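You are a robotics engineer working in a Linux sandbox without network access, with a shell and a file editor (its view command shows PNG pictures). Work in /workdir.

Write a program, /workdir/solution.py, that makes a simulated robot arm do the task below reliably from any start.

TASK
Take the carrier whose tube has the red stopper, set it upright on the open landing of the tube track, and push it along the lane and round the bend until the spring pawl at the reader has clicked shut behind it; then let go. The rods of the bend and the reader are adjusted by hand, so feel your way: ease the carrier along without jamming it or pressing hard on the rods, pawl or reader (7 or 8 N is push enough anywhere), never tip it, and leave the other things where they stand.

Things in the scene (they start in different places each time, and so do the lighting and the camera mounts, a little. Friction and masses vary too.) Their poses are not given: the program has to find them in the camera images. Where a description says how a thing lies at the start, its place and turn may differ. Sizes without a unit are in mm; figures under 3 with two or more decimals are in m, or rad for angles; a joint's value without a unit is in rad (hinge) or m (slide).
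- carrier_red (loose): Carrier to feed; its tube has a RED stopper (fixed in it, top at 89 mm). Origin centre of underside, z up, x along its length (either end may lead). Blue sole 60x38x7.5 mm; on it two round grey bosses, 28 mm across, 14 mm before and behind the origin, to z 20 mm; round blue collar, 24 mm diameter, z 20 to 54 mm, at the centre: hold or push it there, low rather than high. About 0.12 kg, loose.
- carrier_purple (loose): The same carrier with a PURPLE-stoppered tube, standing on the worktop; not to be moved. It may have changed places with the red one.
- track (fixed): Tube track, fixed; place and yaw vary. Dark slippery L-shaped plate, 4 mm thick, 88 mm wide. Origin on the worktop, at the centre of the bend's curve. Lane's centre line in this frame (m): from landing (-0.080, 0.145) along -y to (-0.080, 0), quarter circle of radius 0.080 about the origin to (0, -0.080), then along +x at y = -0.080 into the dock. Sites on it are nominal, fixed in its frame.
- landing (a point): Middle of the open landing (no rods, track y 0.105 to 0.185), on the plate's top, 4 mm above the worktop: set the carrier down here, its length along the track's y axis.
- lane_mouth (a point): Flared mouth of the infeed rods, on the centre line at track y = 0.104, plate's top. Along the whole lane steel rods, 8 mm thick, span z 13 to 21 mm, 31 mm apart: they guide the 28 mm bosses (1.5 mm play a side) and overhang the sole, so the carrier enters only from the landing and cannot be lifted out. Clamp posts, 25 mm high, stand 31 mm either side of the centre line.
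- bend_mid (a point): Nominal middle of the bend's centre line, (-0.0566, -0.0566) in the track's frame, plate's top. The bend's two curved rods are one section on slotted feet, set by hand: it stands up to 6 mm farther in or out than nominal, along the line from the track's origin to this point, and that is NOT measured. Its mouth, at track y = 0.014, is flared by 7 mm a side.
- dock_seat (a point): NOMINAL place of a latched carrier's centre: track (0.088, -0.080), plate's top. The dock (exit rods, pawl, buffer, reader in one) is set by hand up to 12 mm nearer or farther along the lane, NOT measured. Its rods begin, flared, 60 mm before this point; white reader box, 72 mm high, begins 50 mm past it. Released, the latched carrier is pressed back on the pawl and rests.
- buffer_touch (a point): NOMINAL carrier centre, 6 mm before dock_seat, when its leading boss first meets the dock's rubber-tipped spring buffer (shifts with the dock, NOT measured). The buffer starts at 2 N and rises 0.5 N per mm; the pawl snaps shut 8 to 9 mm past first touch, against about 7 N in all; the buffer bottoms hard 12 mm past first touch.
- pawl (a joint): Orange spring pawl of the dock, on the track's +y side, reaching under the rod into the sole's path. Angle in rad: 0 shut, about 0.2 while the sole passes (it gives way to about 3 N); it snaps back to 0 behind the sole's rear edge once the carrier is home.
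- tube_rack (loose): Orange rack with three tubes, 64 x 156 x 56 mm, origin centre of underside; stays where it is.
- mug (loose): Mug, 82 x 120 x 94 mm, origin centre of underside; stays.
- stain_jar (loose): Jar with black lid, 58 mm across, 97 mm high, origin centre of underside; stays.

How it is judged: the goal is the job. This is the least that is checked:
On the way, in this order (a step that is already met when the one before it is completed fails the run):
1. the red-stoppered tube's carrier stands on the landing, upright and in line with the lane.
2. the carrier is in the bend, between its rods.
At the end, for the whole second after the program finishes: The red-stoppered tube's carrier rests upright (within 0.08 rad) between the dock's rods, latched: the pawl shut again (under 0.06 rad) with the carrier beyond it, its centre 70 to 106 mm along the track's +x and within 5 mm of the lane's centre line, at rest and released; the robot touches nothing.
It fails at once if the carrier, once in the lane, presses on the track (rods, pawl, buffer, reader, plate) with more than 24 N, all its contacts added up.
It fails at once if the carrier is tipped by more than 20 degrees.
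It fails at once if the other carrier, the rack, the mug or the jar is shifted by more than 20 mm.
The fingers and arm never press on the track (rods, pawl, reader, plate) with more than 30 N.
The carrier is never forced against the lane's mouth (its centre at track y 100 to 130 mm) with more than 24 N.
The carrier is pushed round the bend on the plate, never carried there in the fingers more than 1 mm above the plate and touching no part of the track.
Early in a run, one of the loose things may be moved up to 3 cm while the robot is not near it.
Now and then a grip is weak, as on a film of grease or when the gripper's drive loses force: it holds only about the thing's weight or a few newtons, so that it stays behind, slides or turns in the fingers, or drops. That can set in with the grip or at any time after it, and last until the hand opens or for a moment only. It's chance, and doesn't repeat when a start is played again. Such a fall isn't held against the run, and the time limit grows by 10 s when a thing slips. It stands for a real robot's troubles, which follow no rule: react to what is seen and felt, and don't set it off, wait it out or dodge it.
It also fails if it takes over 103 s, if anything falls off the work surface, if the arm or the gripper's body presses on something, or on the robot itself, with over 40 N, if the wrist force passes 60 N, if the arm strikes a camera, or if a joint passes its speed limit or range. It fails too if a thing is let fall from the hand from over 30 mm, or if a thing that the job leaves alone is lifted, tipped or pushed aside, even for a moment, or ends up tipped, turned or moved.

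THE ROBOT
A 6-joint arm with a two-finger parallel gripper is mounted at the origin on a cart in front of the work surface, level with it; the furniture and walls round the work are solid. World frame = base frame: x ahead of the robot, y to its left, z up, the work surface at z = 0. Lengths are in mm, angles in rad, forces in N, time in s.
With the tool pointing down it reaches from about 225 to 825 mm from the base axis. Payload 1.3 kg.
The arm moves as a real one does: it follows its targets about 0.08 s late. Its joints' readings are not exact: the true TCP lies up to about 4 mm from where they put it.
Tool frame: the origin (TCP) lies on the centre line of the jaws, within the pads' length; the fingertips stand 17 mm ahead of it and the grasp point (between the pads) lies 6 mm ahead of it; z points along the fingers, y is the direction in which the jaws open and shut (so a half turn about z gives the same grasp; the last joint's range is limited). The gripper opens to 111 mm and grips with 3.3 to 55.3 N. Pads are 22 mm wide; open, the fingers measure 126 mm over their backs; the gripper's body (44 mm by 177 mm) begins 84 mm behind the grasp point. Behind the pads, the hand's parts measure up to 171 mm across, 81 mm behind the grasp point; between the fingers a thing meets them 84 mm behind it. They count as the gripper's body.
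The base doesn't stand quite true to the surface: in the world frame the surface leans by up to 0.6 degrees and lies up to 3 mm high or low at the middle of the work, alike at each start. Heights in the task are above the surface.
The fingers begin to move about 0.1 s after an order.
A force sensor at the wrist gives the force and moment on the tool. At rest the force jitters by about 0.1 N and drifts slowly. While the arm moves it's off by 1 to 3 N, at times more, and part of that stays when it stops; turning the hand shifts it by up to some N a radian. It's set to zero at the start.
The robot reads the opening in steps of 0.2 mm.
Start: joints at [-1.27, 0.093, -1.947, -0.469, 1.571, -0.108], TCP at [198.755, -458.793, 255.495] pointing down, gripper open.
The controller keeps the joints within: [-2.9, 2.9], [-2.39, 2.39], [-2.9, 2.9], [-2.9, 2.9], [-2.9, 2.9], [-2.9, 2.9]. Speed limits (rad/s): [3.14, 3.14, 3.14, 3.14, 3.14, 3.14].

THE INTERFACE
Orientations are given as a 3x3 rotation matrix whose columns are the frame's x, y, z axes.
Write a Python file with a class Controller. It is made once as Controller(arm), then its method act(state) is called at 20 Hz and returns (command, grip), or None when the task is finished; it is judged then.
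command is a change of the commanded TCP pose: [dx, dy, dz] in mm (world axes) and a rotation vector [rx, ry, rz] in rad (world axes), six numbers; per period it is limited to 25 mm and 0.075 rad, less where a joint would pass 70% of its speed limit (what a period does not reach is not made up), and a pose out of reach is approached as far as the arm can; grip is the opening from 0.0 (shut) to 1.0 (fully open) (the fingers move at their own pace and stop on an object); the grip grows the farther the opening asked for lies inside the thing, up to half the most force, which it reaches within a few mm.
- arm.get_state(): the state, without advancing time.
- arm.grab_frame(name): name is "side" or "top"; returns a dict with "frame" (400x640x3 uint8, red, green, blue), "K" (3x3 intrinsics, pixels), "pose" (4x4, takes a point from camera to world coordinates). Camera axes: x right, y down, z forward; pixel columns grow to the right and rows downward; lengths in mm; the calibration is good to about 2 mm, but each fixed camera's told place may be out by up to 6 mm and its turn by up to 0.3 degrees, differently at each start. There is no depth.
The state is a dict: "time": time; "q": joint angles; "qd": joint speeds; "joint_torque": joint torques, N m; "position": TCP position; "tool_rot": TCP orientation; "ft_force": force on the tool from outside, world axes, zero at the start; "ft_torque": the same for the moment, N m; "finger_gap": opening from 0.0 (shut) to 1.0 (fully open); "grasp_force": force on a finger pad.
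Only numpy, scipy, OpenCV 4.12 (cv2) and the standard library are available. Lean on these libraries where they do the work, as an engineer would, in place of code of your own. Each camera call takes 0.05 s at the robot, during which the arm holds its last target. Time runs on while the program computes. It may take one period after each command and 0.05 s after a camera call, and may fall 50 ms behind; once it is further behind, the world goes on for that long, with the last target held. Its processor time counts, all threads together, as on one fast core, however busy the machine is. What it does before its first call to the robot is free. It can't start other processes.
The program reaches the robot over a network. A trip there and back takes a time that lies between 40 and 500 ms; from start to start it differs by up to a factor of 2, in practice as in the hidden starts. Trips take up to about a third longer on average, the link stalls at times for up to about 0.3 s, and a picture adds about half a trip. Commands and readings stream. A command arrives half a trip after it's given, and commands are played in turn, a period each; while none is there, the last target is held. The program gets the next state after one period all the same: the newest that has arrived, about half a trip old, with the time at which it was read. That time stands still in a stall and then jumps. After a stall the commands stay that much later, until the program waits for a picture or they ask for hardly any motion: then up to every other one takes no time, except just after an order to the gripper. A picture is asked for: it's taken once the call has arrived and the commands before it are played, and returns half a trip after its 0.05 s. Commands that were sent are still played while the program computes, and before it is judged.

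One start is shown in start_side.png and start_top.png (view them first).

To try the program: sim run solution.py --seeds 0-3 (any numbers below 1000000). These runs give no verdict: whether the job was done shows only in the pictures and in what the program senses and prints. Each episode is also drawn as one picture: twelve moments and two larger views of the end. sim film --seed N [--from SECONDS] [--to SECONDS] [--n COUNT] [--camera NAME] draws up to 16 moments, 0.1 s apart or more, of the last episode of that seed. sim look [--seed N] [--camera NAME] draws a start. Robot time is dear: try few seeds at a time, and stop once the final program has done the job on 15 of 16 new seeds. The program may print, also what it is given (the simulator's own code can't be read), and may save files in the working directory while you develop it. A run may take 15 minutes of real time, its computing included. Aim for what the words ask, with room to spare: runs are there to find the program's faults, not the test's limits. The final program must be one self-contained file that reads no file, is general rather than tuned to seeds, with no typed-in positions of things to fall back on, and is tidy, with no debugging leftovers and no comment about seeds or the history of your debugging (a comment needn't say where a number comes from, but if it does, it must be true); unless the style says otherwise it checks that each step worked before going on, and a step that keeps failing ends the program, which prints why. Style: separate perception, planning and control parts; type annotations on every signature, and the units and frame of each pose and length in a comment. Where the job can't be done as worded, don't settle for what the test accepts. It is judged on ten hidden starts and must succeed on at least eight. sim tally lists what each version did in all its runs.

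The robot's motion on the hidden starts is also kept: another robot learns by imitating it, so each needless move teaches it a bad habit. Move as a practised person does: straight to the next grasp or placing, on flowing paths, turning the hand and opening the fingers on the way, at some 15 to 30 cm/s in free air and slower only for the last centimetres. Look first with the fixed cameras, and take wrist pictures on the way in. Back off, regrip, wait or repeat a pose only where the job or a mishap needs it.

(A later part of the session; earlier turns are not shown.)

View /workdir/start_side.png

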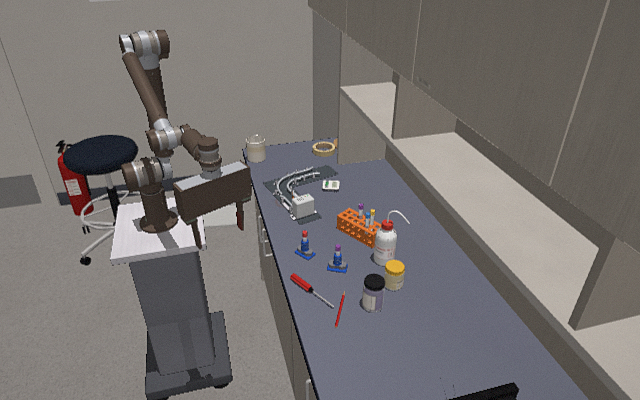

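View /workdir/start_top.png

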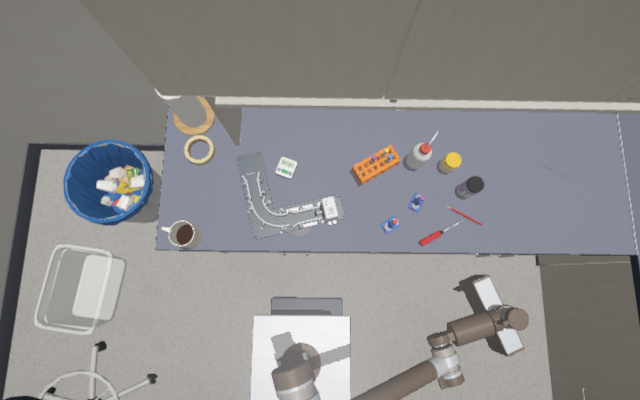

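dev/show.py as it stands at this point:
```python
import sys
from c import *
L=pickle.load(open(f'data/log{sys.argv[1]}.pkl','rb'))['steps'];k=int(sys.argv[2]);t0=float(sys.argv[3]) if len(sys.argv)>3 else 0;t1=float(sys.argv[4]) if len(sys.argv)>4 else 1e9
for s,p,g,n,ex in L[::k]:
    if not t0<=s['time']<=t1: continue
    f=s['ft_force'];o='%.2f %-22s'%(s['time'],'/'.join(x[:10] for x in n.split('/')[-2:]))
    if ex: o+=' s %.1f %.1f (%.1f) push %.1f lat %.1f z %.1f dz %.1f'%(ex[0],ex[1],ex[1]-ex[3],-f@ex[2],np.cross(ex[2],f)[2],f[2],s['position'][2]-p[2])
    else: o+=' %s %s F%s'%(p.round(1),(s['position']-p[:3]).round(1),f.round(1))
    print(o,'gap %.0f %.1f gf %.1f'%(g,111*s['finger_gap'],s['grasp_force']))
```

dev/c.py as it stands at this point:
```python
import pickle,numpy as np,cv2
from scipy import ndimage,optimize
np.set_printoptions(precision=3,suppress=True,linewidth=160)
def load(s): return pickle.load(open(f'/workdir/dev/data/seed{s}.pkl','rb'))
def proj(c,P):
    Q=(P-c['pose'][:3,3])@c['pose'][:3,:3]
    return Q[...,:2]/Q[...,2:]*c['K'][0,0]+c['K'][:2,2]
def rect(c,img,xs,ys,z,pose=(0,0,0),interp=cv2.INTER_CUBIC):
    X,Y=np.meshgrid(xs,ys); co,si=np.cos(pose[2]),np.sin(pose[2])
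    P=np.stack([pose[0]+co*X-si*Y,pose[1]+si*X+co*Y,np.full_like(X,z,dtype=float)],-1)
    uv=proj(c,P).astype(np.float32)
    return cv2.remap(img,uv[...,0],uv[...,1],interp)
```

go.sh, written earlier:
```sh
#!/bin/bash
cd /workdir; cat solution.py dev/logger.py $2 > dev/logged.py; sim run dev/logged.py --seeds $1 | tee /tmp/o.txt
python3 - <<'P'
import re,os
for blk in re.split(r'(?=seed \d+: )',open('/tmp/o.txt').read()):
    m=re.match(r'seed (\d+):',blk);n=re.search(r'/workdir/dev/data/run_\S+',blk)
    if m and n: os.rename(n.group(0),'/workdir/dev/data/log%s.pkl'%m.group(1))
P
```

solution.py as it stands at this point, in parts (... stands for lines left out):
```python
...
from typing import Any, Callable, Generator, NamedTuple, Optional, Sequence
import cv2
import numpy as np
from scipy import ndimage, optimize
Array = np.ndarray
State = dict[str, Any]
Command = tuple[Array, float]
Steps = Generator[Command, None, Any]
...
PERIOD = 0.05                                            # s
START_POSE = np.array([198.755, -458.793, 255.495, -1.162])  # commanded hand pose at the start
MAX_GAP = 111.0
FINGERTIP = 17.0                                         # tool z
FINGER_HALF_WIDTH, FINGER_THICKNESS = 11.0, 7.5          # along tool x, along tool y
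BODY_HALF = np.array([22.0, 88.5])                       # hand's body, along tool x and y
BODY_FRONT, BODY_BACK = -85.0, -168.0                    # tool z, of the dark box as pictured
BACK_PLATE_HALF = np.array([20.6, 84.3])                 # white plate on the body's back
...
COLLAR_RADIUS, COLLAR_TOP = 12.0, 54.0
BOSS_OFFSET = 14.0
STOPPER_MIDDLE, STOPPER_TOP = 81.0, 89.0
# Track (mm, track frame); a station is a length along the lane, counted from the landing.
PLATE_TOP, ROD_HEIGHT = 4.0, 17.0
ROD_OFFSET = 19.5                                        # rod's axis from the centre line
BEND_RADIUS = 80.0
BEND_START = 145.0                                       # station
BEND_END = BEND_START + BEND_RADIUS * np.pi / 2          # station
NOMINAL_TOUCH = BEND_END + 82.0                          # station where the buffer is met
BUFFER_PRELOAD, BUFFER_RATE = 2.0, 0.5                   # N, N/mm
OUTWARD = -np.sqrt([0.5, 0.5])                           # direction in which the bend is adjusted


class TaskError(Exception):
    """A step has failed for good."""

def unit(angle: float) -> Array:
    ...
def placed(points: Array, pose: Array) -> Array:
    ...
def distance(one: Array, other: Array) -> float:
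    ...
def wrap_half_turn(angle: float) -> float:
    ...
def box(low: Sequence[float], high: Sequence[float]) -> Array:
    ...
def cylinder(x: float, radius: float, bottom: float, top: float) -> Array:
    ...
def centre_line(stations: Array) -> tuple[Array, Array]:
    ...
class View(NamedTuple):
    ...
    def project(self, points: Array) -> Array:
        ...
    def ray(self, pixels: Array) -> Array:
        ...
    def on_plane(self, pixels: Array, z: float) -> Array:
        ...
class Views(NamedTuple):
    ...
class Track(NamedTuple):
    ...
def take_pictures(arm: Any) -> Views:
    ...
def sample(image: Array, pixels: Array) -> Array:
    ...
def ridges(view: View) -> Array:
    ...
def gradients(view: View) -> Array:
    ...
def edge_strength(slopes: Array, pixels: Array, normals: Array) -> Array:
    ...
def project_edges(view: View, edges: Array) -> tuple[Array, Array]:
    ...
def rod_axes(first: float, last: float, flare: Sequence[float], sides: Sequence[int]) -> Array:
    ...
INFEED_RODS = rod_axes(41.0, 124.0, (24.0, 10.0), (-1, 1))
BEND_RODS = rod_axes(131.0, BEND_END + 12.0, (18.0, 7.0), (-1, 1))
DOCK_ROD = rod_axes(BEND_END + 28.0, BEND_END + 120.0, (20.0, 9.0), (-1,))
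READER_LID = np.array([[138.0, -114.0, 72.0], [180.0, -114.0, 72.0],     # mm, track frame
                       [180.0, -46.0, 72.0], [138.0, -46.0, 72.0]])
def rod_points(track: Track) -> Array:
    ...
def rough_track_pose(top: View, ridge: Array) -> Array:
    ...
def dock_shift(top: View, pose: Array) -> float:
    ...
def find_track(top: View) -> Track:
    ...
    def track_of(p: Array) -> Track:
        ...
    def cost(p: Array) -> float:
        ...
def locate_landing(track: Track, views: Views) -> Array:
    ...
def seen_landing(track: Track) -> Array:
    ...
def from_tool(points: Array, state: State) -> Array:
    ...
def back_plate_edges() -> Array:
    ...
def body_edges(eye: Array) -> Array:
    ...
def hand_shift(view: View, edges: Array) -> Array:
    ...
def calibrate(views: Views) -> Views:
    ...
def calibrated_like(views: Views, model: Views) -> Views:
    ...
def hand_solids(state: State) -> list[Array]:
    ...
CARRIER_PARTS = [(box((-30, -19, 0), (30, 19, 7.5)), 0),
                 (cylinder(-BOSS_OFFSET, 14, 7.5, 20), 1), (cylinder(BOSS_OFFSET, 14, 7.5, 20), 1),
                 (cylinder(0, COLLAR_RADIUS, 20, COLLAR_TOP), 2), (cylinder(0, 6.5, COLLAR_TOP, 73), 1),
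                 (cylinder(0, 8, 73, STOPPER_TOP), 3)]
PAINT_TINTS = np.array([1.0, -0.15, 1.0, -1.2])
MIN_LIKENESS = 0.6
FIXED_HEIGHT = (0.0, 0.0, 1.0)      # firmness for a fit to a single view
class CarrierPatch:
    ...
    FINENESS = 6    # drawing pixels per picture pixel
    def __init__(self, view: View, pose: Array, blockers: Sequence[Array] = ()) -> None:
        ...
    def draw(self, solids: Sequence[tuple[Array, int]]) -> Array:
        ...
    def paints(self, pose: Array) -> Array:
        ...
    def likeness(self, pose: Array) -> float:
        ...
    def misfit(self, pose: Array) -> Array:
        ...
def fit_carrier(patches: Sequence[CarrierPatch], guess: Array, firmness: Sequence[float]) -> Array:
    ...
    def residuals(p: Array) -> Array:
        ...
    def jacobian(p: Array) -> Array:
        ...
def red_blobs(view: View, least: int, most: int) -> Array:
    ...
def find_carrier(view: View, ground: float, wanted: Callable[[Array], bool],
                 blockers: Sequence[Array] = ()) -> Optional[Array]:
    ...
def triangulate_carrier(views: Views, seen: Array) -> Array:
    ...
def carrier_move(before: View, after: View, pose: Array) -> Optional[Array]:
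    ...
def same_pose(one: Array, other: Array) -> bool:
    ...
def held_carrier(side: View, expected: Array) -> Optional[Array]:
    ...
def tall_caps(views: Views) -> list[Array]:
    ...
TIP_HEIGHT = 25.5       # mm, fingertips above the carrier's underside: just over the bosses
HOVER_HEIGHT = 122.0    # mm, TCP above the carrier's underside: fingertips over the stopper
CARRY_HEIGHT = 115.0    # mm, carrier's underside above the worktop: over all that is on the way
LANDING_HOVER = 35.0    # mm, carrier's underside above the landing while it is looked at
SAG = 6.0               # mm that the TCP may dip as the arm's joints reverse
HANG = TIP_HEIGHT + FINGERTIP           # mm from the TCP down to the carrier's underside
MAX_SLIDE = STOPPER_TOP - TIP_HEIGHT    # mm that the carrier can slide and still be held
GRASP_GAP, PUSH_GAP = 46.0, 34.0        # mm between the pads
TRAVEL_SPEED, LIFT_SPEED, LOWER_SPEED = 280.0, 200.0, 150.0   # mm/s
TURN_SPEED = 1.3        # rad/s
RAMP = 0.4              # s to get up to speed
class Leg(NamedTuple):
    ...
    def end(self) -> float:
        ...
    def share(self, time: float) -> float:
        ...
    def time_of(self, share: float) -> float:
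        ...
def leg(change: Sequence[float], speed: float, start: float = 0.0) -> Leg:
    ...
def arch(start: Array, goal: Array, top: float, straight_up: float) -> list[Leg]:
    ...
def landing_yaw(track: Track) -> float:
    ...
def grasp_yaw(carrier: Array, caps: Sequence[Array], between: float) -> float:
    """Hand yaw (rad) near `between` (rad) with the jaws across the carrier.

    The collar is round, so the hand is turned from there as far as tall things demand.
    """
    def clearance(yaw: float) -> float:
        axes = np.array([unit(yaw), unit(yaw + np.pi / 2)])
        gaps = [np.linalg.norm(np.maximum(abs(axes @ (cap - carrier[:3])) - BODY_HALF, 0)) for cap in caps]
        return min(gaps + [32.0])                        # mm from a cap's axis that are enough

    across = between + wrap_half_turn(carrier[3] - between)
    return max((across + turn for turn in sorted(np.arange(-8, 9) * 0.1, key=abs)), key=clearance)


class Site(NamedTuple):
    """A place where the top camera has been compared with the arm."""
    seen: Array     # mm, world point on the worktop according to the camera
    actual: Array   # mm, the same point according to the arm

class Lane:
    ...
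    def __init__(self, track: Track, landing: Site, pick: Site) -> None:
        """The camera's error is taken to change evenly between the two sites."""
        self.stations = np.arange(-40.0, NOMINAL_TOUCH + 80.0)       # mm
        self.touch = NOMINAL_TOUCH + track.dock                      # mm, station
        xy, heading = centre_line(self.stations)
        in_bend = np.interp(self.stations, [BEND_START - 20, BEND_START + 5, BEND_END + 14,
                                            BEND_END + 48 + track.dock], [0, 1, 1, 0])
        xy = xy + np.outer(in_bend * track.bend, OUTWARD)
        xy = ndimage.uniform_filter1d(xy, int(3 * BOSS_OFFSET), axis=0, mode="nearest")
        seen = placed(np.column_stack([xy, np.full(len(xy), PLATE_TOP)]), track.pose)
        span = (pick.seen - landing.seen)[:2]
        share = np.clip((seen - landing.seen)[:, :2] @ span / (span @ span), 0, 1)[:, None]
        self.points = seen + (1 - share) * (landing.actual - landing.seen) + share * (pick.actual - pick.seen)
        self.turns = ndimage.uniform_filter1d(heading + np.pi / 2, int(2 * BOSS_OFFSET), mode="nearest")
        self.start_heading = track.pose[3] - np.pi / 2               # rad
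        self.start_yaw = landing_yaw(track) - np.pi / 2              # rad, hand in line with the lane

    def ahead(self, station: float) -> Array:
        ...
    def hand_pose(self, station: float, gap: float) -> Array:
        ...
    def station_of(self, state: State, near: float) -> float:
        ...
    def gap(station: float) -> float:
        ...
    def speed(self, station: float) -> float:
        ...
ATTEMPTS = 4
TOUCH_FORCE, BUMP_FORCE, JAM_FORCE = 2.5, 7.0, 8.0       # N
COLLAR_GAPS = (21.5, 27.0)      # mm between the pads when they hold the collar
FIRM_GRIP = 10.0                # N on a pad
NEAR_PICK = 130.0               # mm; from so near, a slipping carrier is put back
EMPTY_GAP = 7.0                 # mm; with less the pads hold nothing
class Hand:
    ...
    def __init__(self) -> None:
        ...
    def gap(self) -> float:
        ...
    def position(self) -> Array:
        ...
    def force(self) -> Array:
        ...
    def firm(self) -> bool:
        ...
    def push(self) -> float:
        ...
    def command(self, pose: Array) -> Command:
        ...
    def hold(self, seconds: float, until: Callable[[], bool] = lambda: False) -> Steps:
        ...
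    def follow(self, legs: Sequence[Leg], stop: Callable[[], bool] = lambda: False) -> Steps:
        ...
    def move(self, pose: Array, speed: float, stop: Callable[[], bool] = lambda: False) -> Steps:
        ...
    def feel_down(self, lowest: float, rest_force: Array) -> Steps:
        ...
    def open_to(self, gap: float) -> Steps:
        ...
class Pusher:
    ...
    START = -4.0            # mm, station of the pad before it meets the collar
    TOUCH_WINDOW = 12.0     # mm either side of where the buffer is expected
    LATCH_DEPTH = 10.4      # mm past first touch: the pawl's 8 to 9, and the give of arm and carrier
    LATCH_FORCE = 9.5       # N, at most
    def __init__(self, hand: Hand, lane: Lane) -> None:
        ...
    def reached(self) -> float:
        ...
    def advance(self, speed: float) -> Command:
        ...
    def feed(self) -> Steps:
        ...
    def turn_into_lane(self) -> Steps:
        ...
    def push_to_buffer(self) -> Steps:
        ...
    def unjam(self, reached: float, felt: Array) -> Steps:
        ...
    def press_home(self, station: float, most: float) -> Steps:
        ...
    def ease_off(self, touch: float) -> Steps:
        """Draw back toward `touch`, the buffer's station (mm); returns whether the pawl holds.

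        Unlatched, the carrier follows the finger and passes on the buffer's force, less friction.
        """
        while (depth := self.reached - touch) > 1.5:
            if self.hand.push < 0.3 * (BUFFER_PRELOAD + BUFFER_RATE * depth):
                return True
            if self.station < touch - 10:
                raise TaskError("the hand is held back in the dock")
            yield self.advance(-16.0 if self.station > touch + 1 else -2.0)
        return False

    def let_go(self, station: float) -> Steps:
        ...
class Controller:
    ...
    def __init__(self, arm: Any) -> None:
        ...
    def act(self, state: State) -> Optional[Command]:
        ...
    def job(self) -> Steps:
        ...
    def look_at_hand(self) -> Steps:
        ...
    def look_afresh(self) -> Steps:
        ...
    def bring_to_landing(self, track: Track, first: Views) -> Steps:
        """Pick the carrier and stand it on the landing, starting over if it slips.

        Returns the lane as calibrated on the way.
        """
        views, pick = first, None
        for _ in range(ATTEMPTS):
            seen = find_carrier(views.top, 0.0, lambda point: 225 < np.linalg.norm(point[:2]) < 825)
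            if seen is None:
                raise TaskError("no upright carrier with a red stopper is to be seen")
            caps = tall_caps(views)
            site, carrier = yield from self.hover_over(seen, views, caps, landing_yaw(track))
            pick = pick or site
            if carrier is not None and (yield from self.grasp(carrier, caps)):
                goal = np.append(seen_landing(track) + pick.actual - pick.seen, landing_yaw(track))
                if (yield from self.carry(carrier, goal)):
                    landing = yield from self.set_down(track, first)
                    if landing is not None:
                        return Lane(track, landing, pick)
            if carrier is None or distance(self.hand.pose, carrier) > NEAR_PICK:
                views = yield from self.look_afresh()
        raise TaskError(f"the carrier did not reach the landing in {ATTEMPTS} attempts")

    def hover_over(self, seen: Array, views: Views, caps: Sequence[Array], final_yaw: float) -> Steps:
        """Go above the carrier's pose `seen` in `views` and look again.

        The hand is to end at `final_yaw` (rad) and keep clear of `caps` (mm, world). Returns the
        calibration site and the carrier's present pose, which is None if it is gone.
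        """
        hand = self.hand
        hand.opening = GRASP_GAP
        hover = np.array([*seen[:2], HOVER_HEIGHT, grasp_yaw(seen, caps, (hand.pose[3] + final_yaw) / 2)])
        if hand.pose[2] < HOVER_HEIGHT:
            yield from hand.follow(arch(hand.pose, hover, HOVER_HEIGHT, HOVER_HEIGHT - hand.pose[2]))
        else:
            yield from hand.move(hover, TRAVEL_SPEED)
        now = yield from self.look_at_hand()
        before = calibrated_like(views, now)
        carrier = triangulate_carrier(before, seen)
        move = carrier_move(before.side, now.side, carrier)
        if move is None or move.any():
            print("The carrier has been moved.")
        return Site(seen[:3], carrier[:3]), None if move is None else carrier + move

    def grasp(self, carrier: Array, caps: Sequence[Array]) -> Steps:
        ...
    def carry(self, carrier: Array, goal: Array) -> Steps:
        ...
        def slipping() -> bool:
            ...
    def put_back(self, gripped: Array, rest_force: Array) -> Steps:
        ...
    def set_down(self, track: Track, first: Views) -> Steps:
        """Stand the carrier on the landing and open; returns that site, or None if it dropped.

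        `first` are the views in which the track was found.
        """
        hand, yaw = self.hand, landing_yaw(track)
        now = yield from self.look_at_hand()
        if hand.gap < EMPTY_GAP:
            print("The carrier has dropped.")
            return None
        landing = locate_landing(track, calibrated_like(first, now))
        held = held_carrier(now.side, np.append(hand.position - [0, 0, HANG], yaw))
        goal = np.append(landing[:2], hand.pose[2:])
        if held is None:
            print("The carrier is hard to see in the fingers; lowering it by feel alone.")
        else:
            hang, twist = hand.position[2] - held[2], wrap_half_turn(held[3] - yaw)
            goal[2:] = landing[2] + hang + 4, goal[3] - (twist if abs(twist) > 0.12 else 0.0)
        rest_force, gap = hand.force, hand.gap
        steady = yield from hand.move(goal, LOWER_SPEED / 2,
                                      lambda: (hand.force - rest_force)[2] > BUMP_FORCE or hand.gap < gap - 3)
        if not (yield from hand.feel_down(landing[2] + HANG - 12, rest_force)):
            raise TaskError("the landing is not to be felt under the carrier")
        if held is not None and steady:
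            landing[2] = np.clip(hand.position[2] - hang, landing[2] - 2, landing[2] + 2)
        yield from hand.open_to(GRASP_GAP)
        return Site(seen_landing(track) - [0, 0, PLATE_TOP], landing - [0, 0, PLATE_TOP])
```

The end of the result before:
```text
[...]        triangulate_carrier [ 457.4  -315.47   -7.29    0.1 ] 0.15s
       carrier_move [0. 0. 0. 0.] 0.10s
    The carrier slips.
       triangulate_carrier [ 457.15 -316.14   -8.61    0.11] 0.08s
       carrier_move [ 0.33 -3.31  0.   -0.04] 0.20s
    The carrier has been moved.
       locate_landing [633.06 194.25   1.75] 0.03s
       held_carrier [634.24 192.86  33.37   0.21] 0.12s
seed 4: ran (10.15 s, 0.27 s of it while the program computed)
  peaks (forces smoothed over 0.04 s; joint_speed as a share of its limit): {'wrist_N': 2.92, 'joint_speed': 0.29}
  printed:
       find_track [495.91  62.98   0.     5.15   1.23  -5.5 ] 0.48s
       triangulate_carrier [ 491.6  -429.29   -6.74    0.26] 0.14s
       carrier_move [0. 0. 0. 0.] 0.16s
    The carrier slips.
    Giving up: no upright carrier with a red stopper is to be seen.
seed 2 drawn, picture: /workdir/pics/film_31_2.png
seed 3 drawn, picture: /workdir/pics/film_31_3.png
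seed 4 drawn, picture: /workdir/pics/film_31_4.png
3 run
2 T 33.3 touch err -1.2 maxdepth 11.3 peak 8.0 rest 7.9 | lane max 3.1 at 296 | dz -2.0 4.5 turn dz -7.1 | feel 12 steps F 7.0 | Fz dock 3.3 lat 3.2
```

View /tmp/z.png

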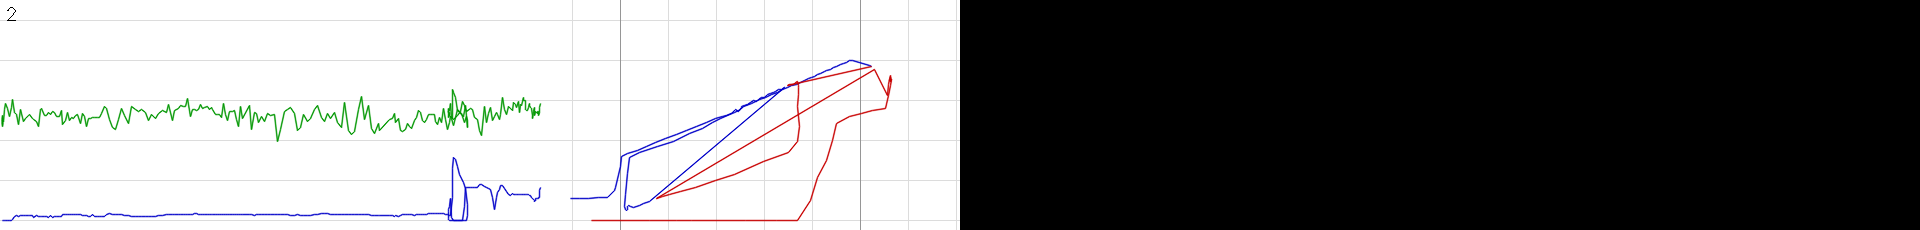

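```bash
cd /workdir; sim film --seed 4 --from 5.5 --to 7.0 --n 16 --camera side; cd dev; python3 show.py 4 1 5.6 6.7; python3 - <<'E'
from c import *
L=pickle.load(open('data/log4.pkl','rb'));v=L['calls'][-1][1]
cv2.imwrite('/tmp/z.png',np.hstack([cv2.resize(v[0][0][110:270,220:480,::-1].astype(np.uint8),None,fx=3,fy=3),cv2.resize(v[1][0][140:300,220:480,::-1].astype(np.uint8),None,fx=3,fy=3)]))
E
```

View /tmp/z.png

```text
picture: /workdir/pics/part_2_4.png
5.62 carry/follow           [ 525.6 -234.1  150.8    0.3] [ -20.8 -107.5   -4.9] F[ 1.4 -0.1 -1.1] gap 0 23.4 gf 27.6
5.67 carry/follow           [ 528.  -220.3  150.8    0.3] [ -20.  -106.5   -4.7] F[ 2.  -0.9  0.2] gap 0 23.4 gf 27.6
5.72 carry/follow           [ 530.4 -206.5  150.8    0.3] [ -19.4 -105.4   -4.7] F[ 1.9 -1.1  0.4] gap 0 23.4 gf 27.6
5.78 carry/follow           [ 532.8 -192.7  150.8    0.3] [ -18.8 -104.4   -4.6] F[ 1.3 -0.3  0.4] gap 0 23.4 gf 27.6
5.82 carry/follow           [ 535.2 -179.   150.8    0.3] [ -19.7 -107.5   -4.6] F[ 0.6 -1.6 -0.2] gap 0 23.4 gf 27.6
5.87 carry/follow           [ 537.6 -165.2  150.8    0.3] [ -20.1 -108.2   -4.5] F[ 0.7 -1.2 -1.5] gap 0 23.4 gf 27.6
5.92 carry/follow           [ 540.  -151.4  150.8    0.3] [ -19.8 -106.1   -4.4] F[ 0.6 -1.7 -1.7] gap 0 23.4 gf 27.6
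5.97 carry/follow           [ 542.4 -137.6  150.8    0.3] [ -20.1 -108.2   -4.3] F[ 1.8 -1.  -2.3] gap 0 23.4 gf 27.6
6.03 carry/follow           [ 544.8 -123.8  150.8    0.3] [ -19.4 -105.4   -4.2] F[ 1.3 -1.  -0.9] gap 0 23.4 gf 27.6
6.08 carry/follow           [ 547.2 -110.   150.8    0.4] [ -19.3 -105.2   -4.2] F[ 1.4  0.3 -0.9] gap 0 23.4 gf 27.6
6.12 carry/follow           [549.6 -96.2 150.8   0.4] [ -19.2 -105.3   -4. ] F[ 0.6 -0.5 -1.3] gap 0 24.1 gf 0.1
6.17 carry/follow           [552.  -82.4 150.8   0.4] [ -18.9 -105.7   -3.3] F[ 1.6  0.3 -1. ] gap 0 24.3 gf 0.0
6.22 carry/follow           [554.4 -68.6 150.8   0.4] [ -18.6 -105.7   -2.8] F[2.5 0.5 0.3] gap 0 23.1 gf 0.0
6.28 carry/follow           [556.2 -58.3 150.8   0.4] [ -18.1 -102.2   -2.9] F[ 0.3 -0.7 -0.6] gap 0 19.7 gf 0.0
6.32 carry/follow           [557.4 -51.4 150.8   0.4] [-17.4 -97.6  -2.9] F[ 0.5 -0.8 -0.1] gap 0 14.7 gf 0.0
6.38 carry/follow           [558.  -47.9 150.8   0.4] [-15.2 -85.   -2.9] F[ 1.5 -0.1 -0.5] gap 0 6.3 gf 0.0
6.42 carry/follow           [558.  -47.9 150.8   0.4] [-13.2 -73.5  -2.8] F[ 2.3 -0.5 -0.5] gap 0 2.6 gf 0.0
6.47 carry/hold             [558.  -47.9 150.8   0.4] [-10.4 -57.5  -2.8] F[ 1.1 -1.7 -0.8] gap 0 0.7 gf 0.0
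6.53 carry/hold             [558.  -47.9 150.8   0.4] [ -8.  -43.7  -2.8] F[ 2.3  0.  -0.2] gap 0 0.5 gf 0.0
6.57 carry/hold             [558.  -47.9 150.8   0.4] [ -6.2 -32.2  -2.8] F[ 2.2  0.8 -0.1] gap 0 0.5 gf 0.0
6.62 carry/hold             [558.  -47.9 150.8   0.4] [ -4.2 -16.9  -2.8] F[ 1.7  1.3 -0.2] gap 0 0.5 gf 0.0
6.67 carry/hold             [558.  -47.9 150.8   0.4] [-3.2 -7.3 -2.8] F[1.7 0.5 0.1] gap 0 0.5 gf 0.0
```

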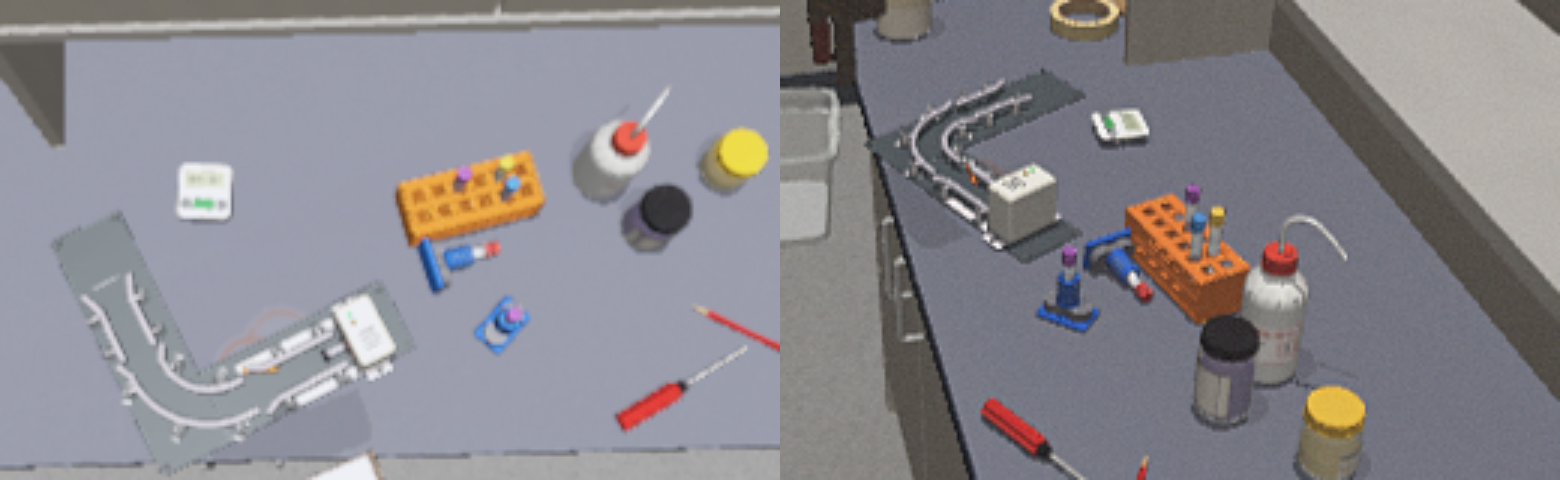

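```bash
cd /workdir; python3 - <<'E'
s=open('solution.py').read()
def rep(a,b):
    global s
    assert s.count(a)==1,(s.count(a),a)
    s=s.replace(a,b)
rep('''        while (depth := self.reached - touch) > 1.5:
            if self.hand.push < 0.3 * (BUFFER_PRELOAD + BUFFER_RATE * depth):
''','''        while (depth := self.reached - touch) > 2.5:
            if self.hand.push < 0.8 * BUFFER_RATE * (depth - 2.5):
''')
rep("BUFFER_PRELOAD, BUFFER_RATE = 2.0, 0.5                   # N, N/mm","BUFFER_RATE = 0.5                                        # N/mm")
rep('''        self.points = seen + (1 - share) * (landing.actual - landing.seen) + share * (pick.actual - pick.seen)
''','''        self.points = seen + (1 - share) * landing.error + share * pick.error
''')
rep('''    actual: Array   # mm, the same point according to the arm
''','''    error: Array    # mm, to be added to get the same point according to the arm
''')
rep("seen_landing(track) + pick.actual - pick.seen","seen_landing(track) + pick.error")
rep("Site(seen[:3], carrier[:3])","Site(seen[:3], (carrier - seen)[:3])")
rep("Site(seen_landing(track) - [0, 0, PLATE_TOP], landing - [0, 0, PLATE_TOP])","Site(seen_landing(track), landing - seen_landing(track))")
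rep("# mm, world point on the worktop according","# mm, world point according")
open('solution.py','w').write(s)
E
dev/go.sh 100-107 | grep -vE "calibrate|run_|drawn"; cd dev; python3 summ.py 100 101 102 103 104 105 106 107
```

View /tmp/z.png

```text
seed 100: ran (33.54 s, 0.33 s of it while the program computed)
  peaks (forces smoothed over 0.04 s; joint_speed as a share of its limit): {'wrist_N': 9.12, 'joint_speed': 0.42}
  printed:
       find_track [495.3   37.86   0.     5.08   0.12   0.  ] 0.35s
       triangulate_carrier [ 423.07 -249.57   -5.64    0.62] 0.13s
       carrier_move [0. 0. 0. 0.] 0.09s
    The carrier slips.
       triangulate_carrier [ 424.08 -248.13   -6.5     0.61] 0.09s
       carrier_move [-3.85  2.27  0.    0.  ] 0.16s
    The carrier has been moved.
       locate_landing [603.54 173.82   3.75] 0.03s
       held_carrier [602.07 174.27  33.85   0.38] 0.13s
    The carrier is latched.
seed 101: ran (30.19 s, 0.27 s of it while the program computed)
  peaks (forces smoothed over 0.04 s; joint_speed as a share of its limit): {'wrist_N': 9.73, 'joint_speed': 0.42}
  printed:
       find_track [517.45  38.83   0.     5.17   3.67  -3.25] 0.45s
       triangulate_carrier [ 508.2  -299.22   -6.51    0.72] 0.10s
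       carrier_move [0. 0. 0. 0.] 0.08s
       locate_landing [611.69 175.     2.5 ] 0.04s
       held_carrier [612.76 174.27  33.11   0.47] 0.13s
    The carrier is latched.
seed 102: ran (29.23 s, 0.3 s of it while the program computed)
  peaks (forces smoothed over 0.04 s; joint_speed as a share of its limit): {'wrist_N': 9.49, 'joint_speed': 0.41}
  printed:
       find_track [514.6   68.25   0.     5.17  -2.6   -8.25] 0.45s
       triangulate_carrier [ 405.96 -275.37   -8.59    1.74] 0.10s
       carrier_move [0. 0. 0. 0.] 0.08s
       locate_landing [600.25 200.63   1.  ] 0.03s
       held_carrier [601.71 202.69  30.61   0.52] 0.14s
    The carrier is latched.
seed 103: ran (29.47 s, 0.25 s of it while the program computed)
  peaks (forces smoothed over 0.04 s; joint_speed as a share of its limit): {'wrist_N': 8.46, 'joint_speed': 0.41}
  printed:
       find_track [503.7   49.44   0.     5.13   4.55  -8.75] 0.43s
       triangulate_carrier [ 545.32 -284.72   -6.25    0.2 ] 0.17s
       carrier_move [-13.84 -11.14   0.    -0.02] 0.16s
    The carrier has been moved.
       locate_landing [603.01 169.77   2.5 ] 0.03s
       held_carrier [604.   169.82  32.27   0.45] 0.10s
    The carrier is latched.
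seed 104: ran (29.42 s, 0.24 s of it while the program computed)
  peaks (forces smoothed over 0.04 s; joint_speed as a share of its limit): {'wrist_N': 9.17, 'joint_speed': 0.42}
  printed:
       find_track [521.87  74.92   0.     4.94  -2.08   4.5 ] 0.44s
       triangulate_carrier [ 552.05 -282.45   -7.82   -0.14] 0.08s
       carrier_move [0. 0. 0. 0.] 0.09s
       locate_landing [652.01 186.32   1.  ] 0.03s
       held_carrier [651.79 182.39  26.32   0.25] 0.12s
    The carrier is latched.
seed 105: ran (30.85 s, 0.32 s of it while the program computed)
  peaks (forces smoothed over 0.04 s; joint_speed as a share of its limit): {'wrist_N': 8.89, 'joint_speed': 0.42}
  printed:
       find_track [524.75 116.06   0.     4.98  -1.03  -5.  ] 0.44s
       triangulate_carrier [ 548.02 -357.19   -8.14    0.63] 0.12s
       carrier_move [11.16 23.61  0.   -0.01] 0.20s
    The carrier has been moved.
       locate_landing [635.83 224.74   1.5 ] 0.03s
       held_carrier [638.02 224.08  30.5    0.31] 0.10s
    The carrier is latched.
seed 106: ran (30.74 s, 0.25 s of it while the program computed)
  peaks (forces smoothed over 0.04 s; joint_speed as a share of its limit): {'wrist_N': 8.7, 'joint_speed': 0.42}
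  printed:
       find_track [501.82  61.52   0.     5.05  -3.23   7.5 ] 0.50s
       triangulate_carrier [ 512.16 -249.91   -7.08    1.68] 0.16s
       carrier_move [0. 0. 0. 0.] 0.12s
       locate_landing [613.7 191.1   0.5] 0.02s
       held_carrier [614.86 189.95  31.4    0.37] 0.09s
    The carrier is latched.
seed 107: ran (29.92 s, 0.27 s of it while the program computed)
  peaks (forces smoothed over 0.04 s; joint_speed as a share of its limit): {'wrist_N': 8.82, 'joint_speed': 0.42}
  printed:
       find_track [512.77  53.26   0.     5.08   0.21  -9.75] 0.44s
       triangulate_carrier [ 428.51 -203.81   -4.78    0.67] 0.07s
       carrier_move [0. 0. 0. 0.] 0.11s
       locate_landing [619.42 185.64   2.  ] 0.03s
       held_carrier [619.51 182.81  34.7    0.43] 0.11s
    The carrier is latched.
8 run
100 T 32.1 touch err -3.5 maxdepth 11.3 peak 8.2 rest 8.3 | lane max 3.5 at 291 | dz -0.5 4.5 turn dz -8.0 | feel 17 steps F 6.8 | Fz dock 4.3 lat 1.2
101 T 28.7 touch err -4.2 maxdepth 11.2 peak 8.6 rest 8.4 | lane max 4.0 at 291 | dz -0.5 3.9 turn dz -8.5 | feel 19 steps F 6.2 | Fz dock 4.8 lat 2.9
102 T 27.8 touch err -3.7 maxdepth 11.0 peak 8.4 rest 8.0 | lane max 3.8 at 282 | dz -0.8 4.1 turn dz -8.1 | feel 15 steps F 6.3 | Fz dock 4.2 lat 1.6
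103 T 28.0 touch err -4.6 maxdepth 11.2 peak 7.7 rest 8.0 | lane max 3.1 at 285 | dz -0.6 3.5 turn dz -7.3 | feel 15 steps F 7.1 | Fz dock 3.7 lat 1.4
104 T 28.0 touch err -3.9 maxdepth 11.3 peak 8.2 rest 7.9 | lane max 3.5 at 295 | dz -0.4 2.9 turn dz -5.5 | feel 13 steps F 6.4 | Fz dock 4.3 lat 1.9
105 T 29.4 touch err -2.9 maxdepth 11.4 peak 8.1 rest 7.9 | lane max 3.0 at 287 | dz -0.2 5.6 turn dz -7.9 | feel 15 steps F 7.3 | Fz dock 4.0 lat 2.7
106 T 29.3 touch err -3.3 maxdepth 11.3 peak 7.9 rest 7.5 | lane max 2.8 at 299 | dz -0.4 4.4 turn dz -8.3 | feel 14 steps F 6.5 | Fz dock 4.0 lat 2.6
107 T 28.4 touch err -4.7 maxdepth 11.4 peak 8.0 rest 8.3 | lane max 3.3 at 281 | dz -0.3 4.3 turn dz -8.8 | feel 15 steps F 7.6 | Fz dock 4.0 lat 1.5
```

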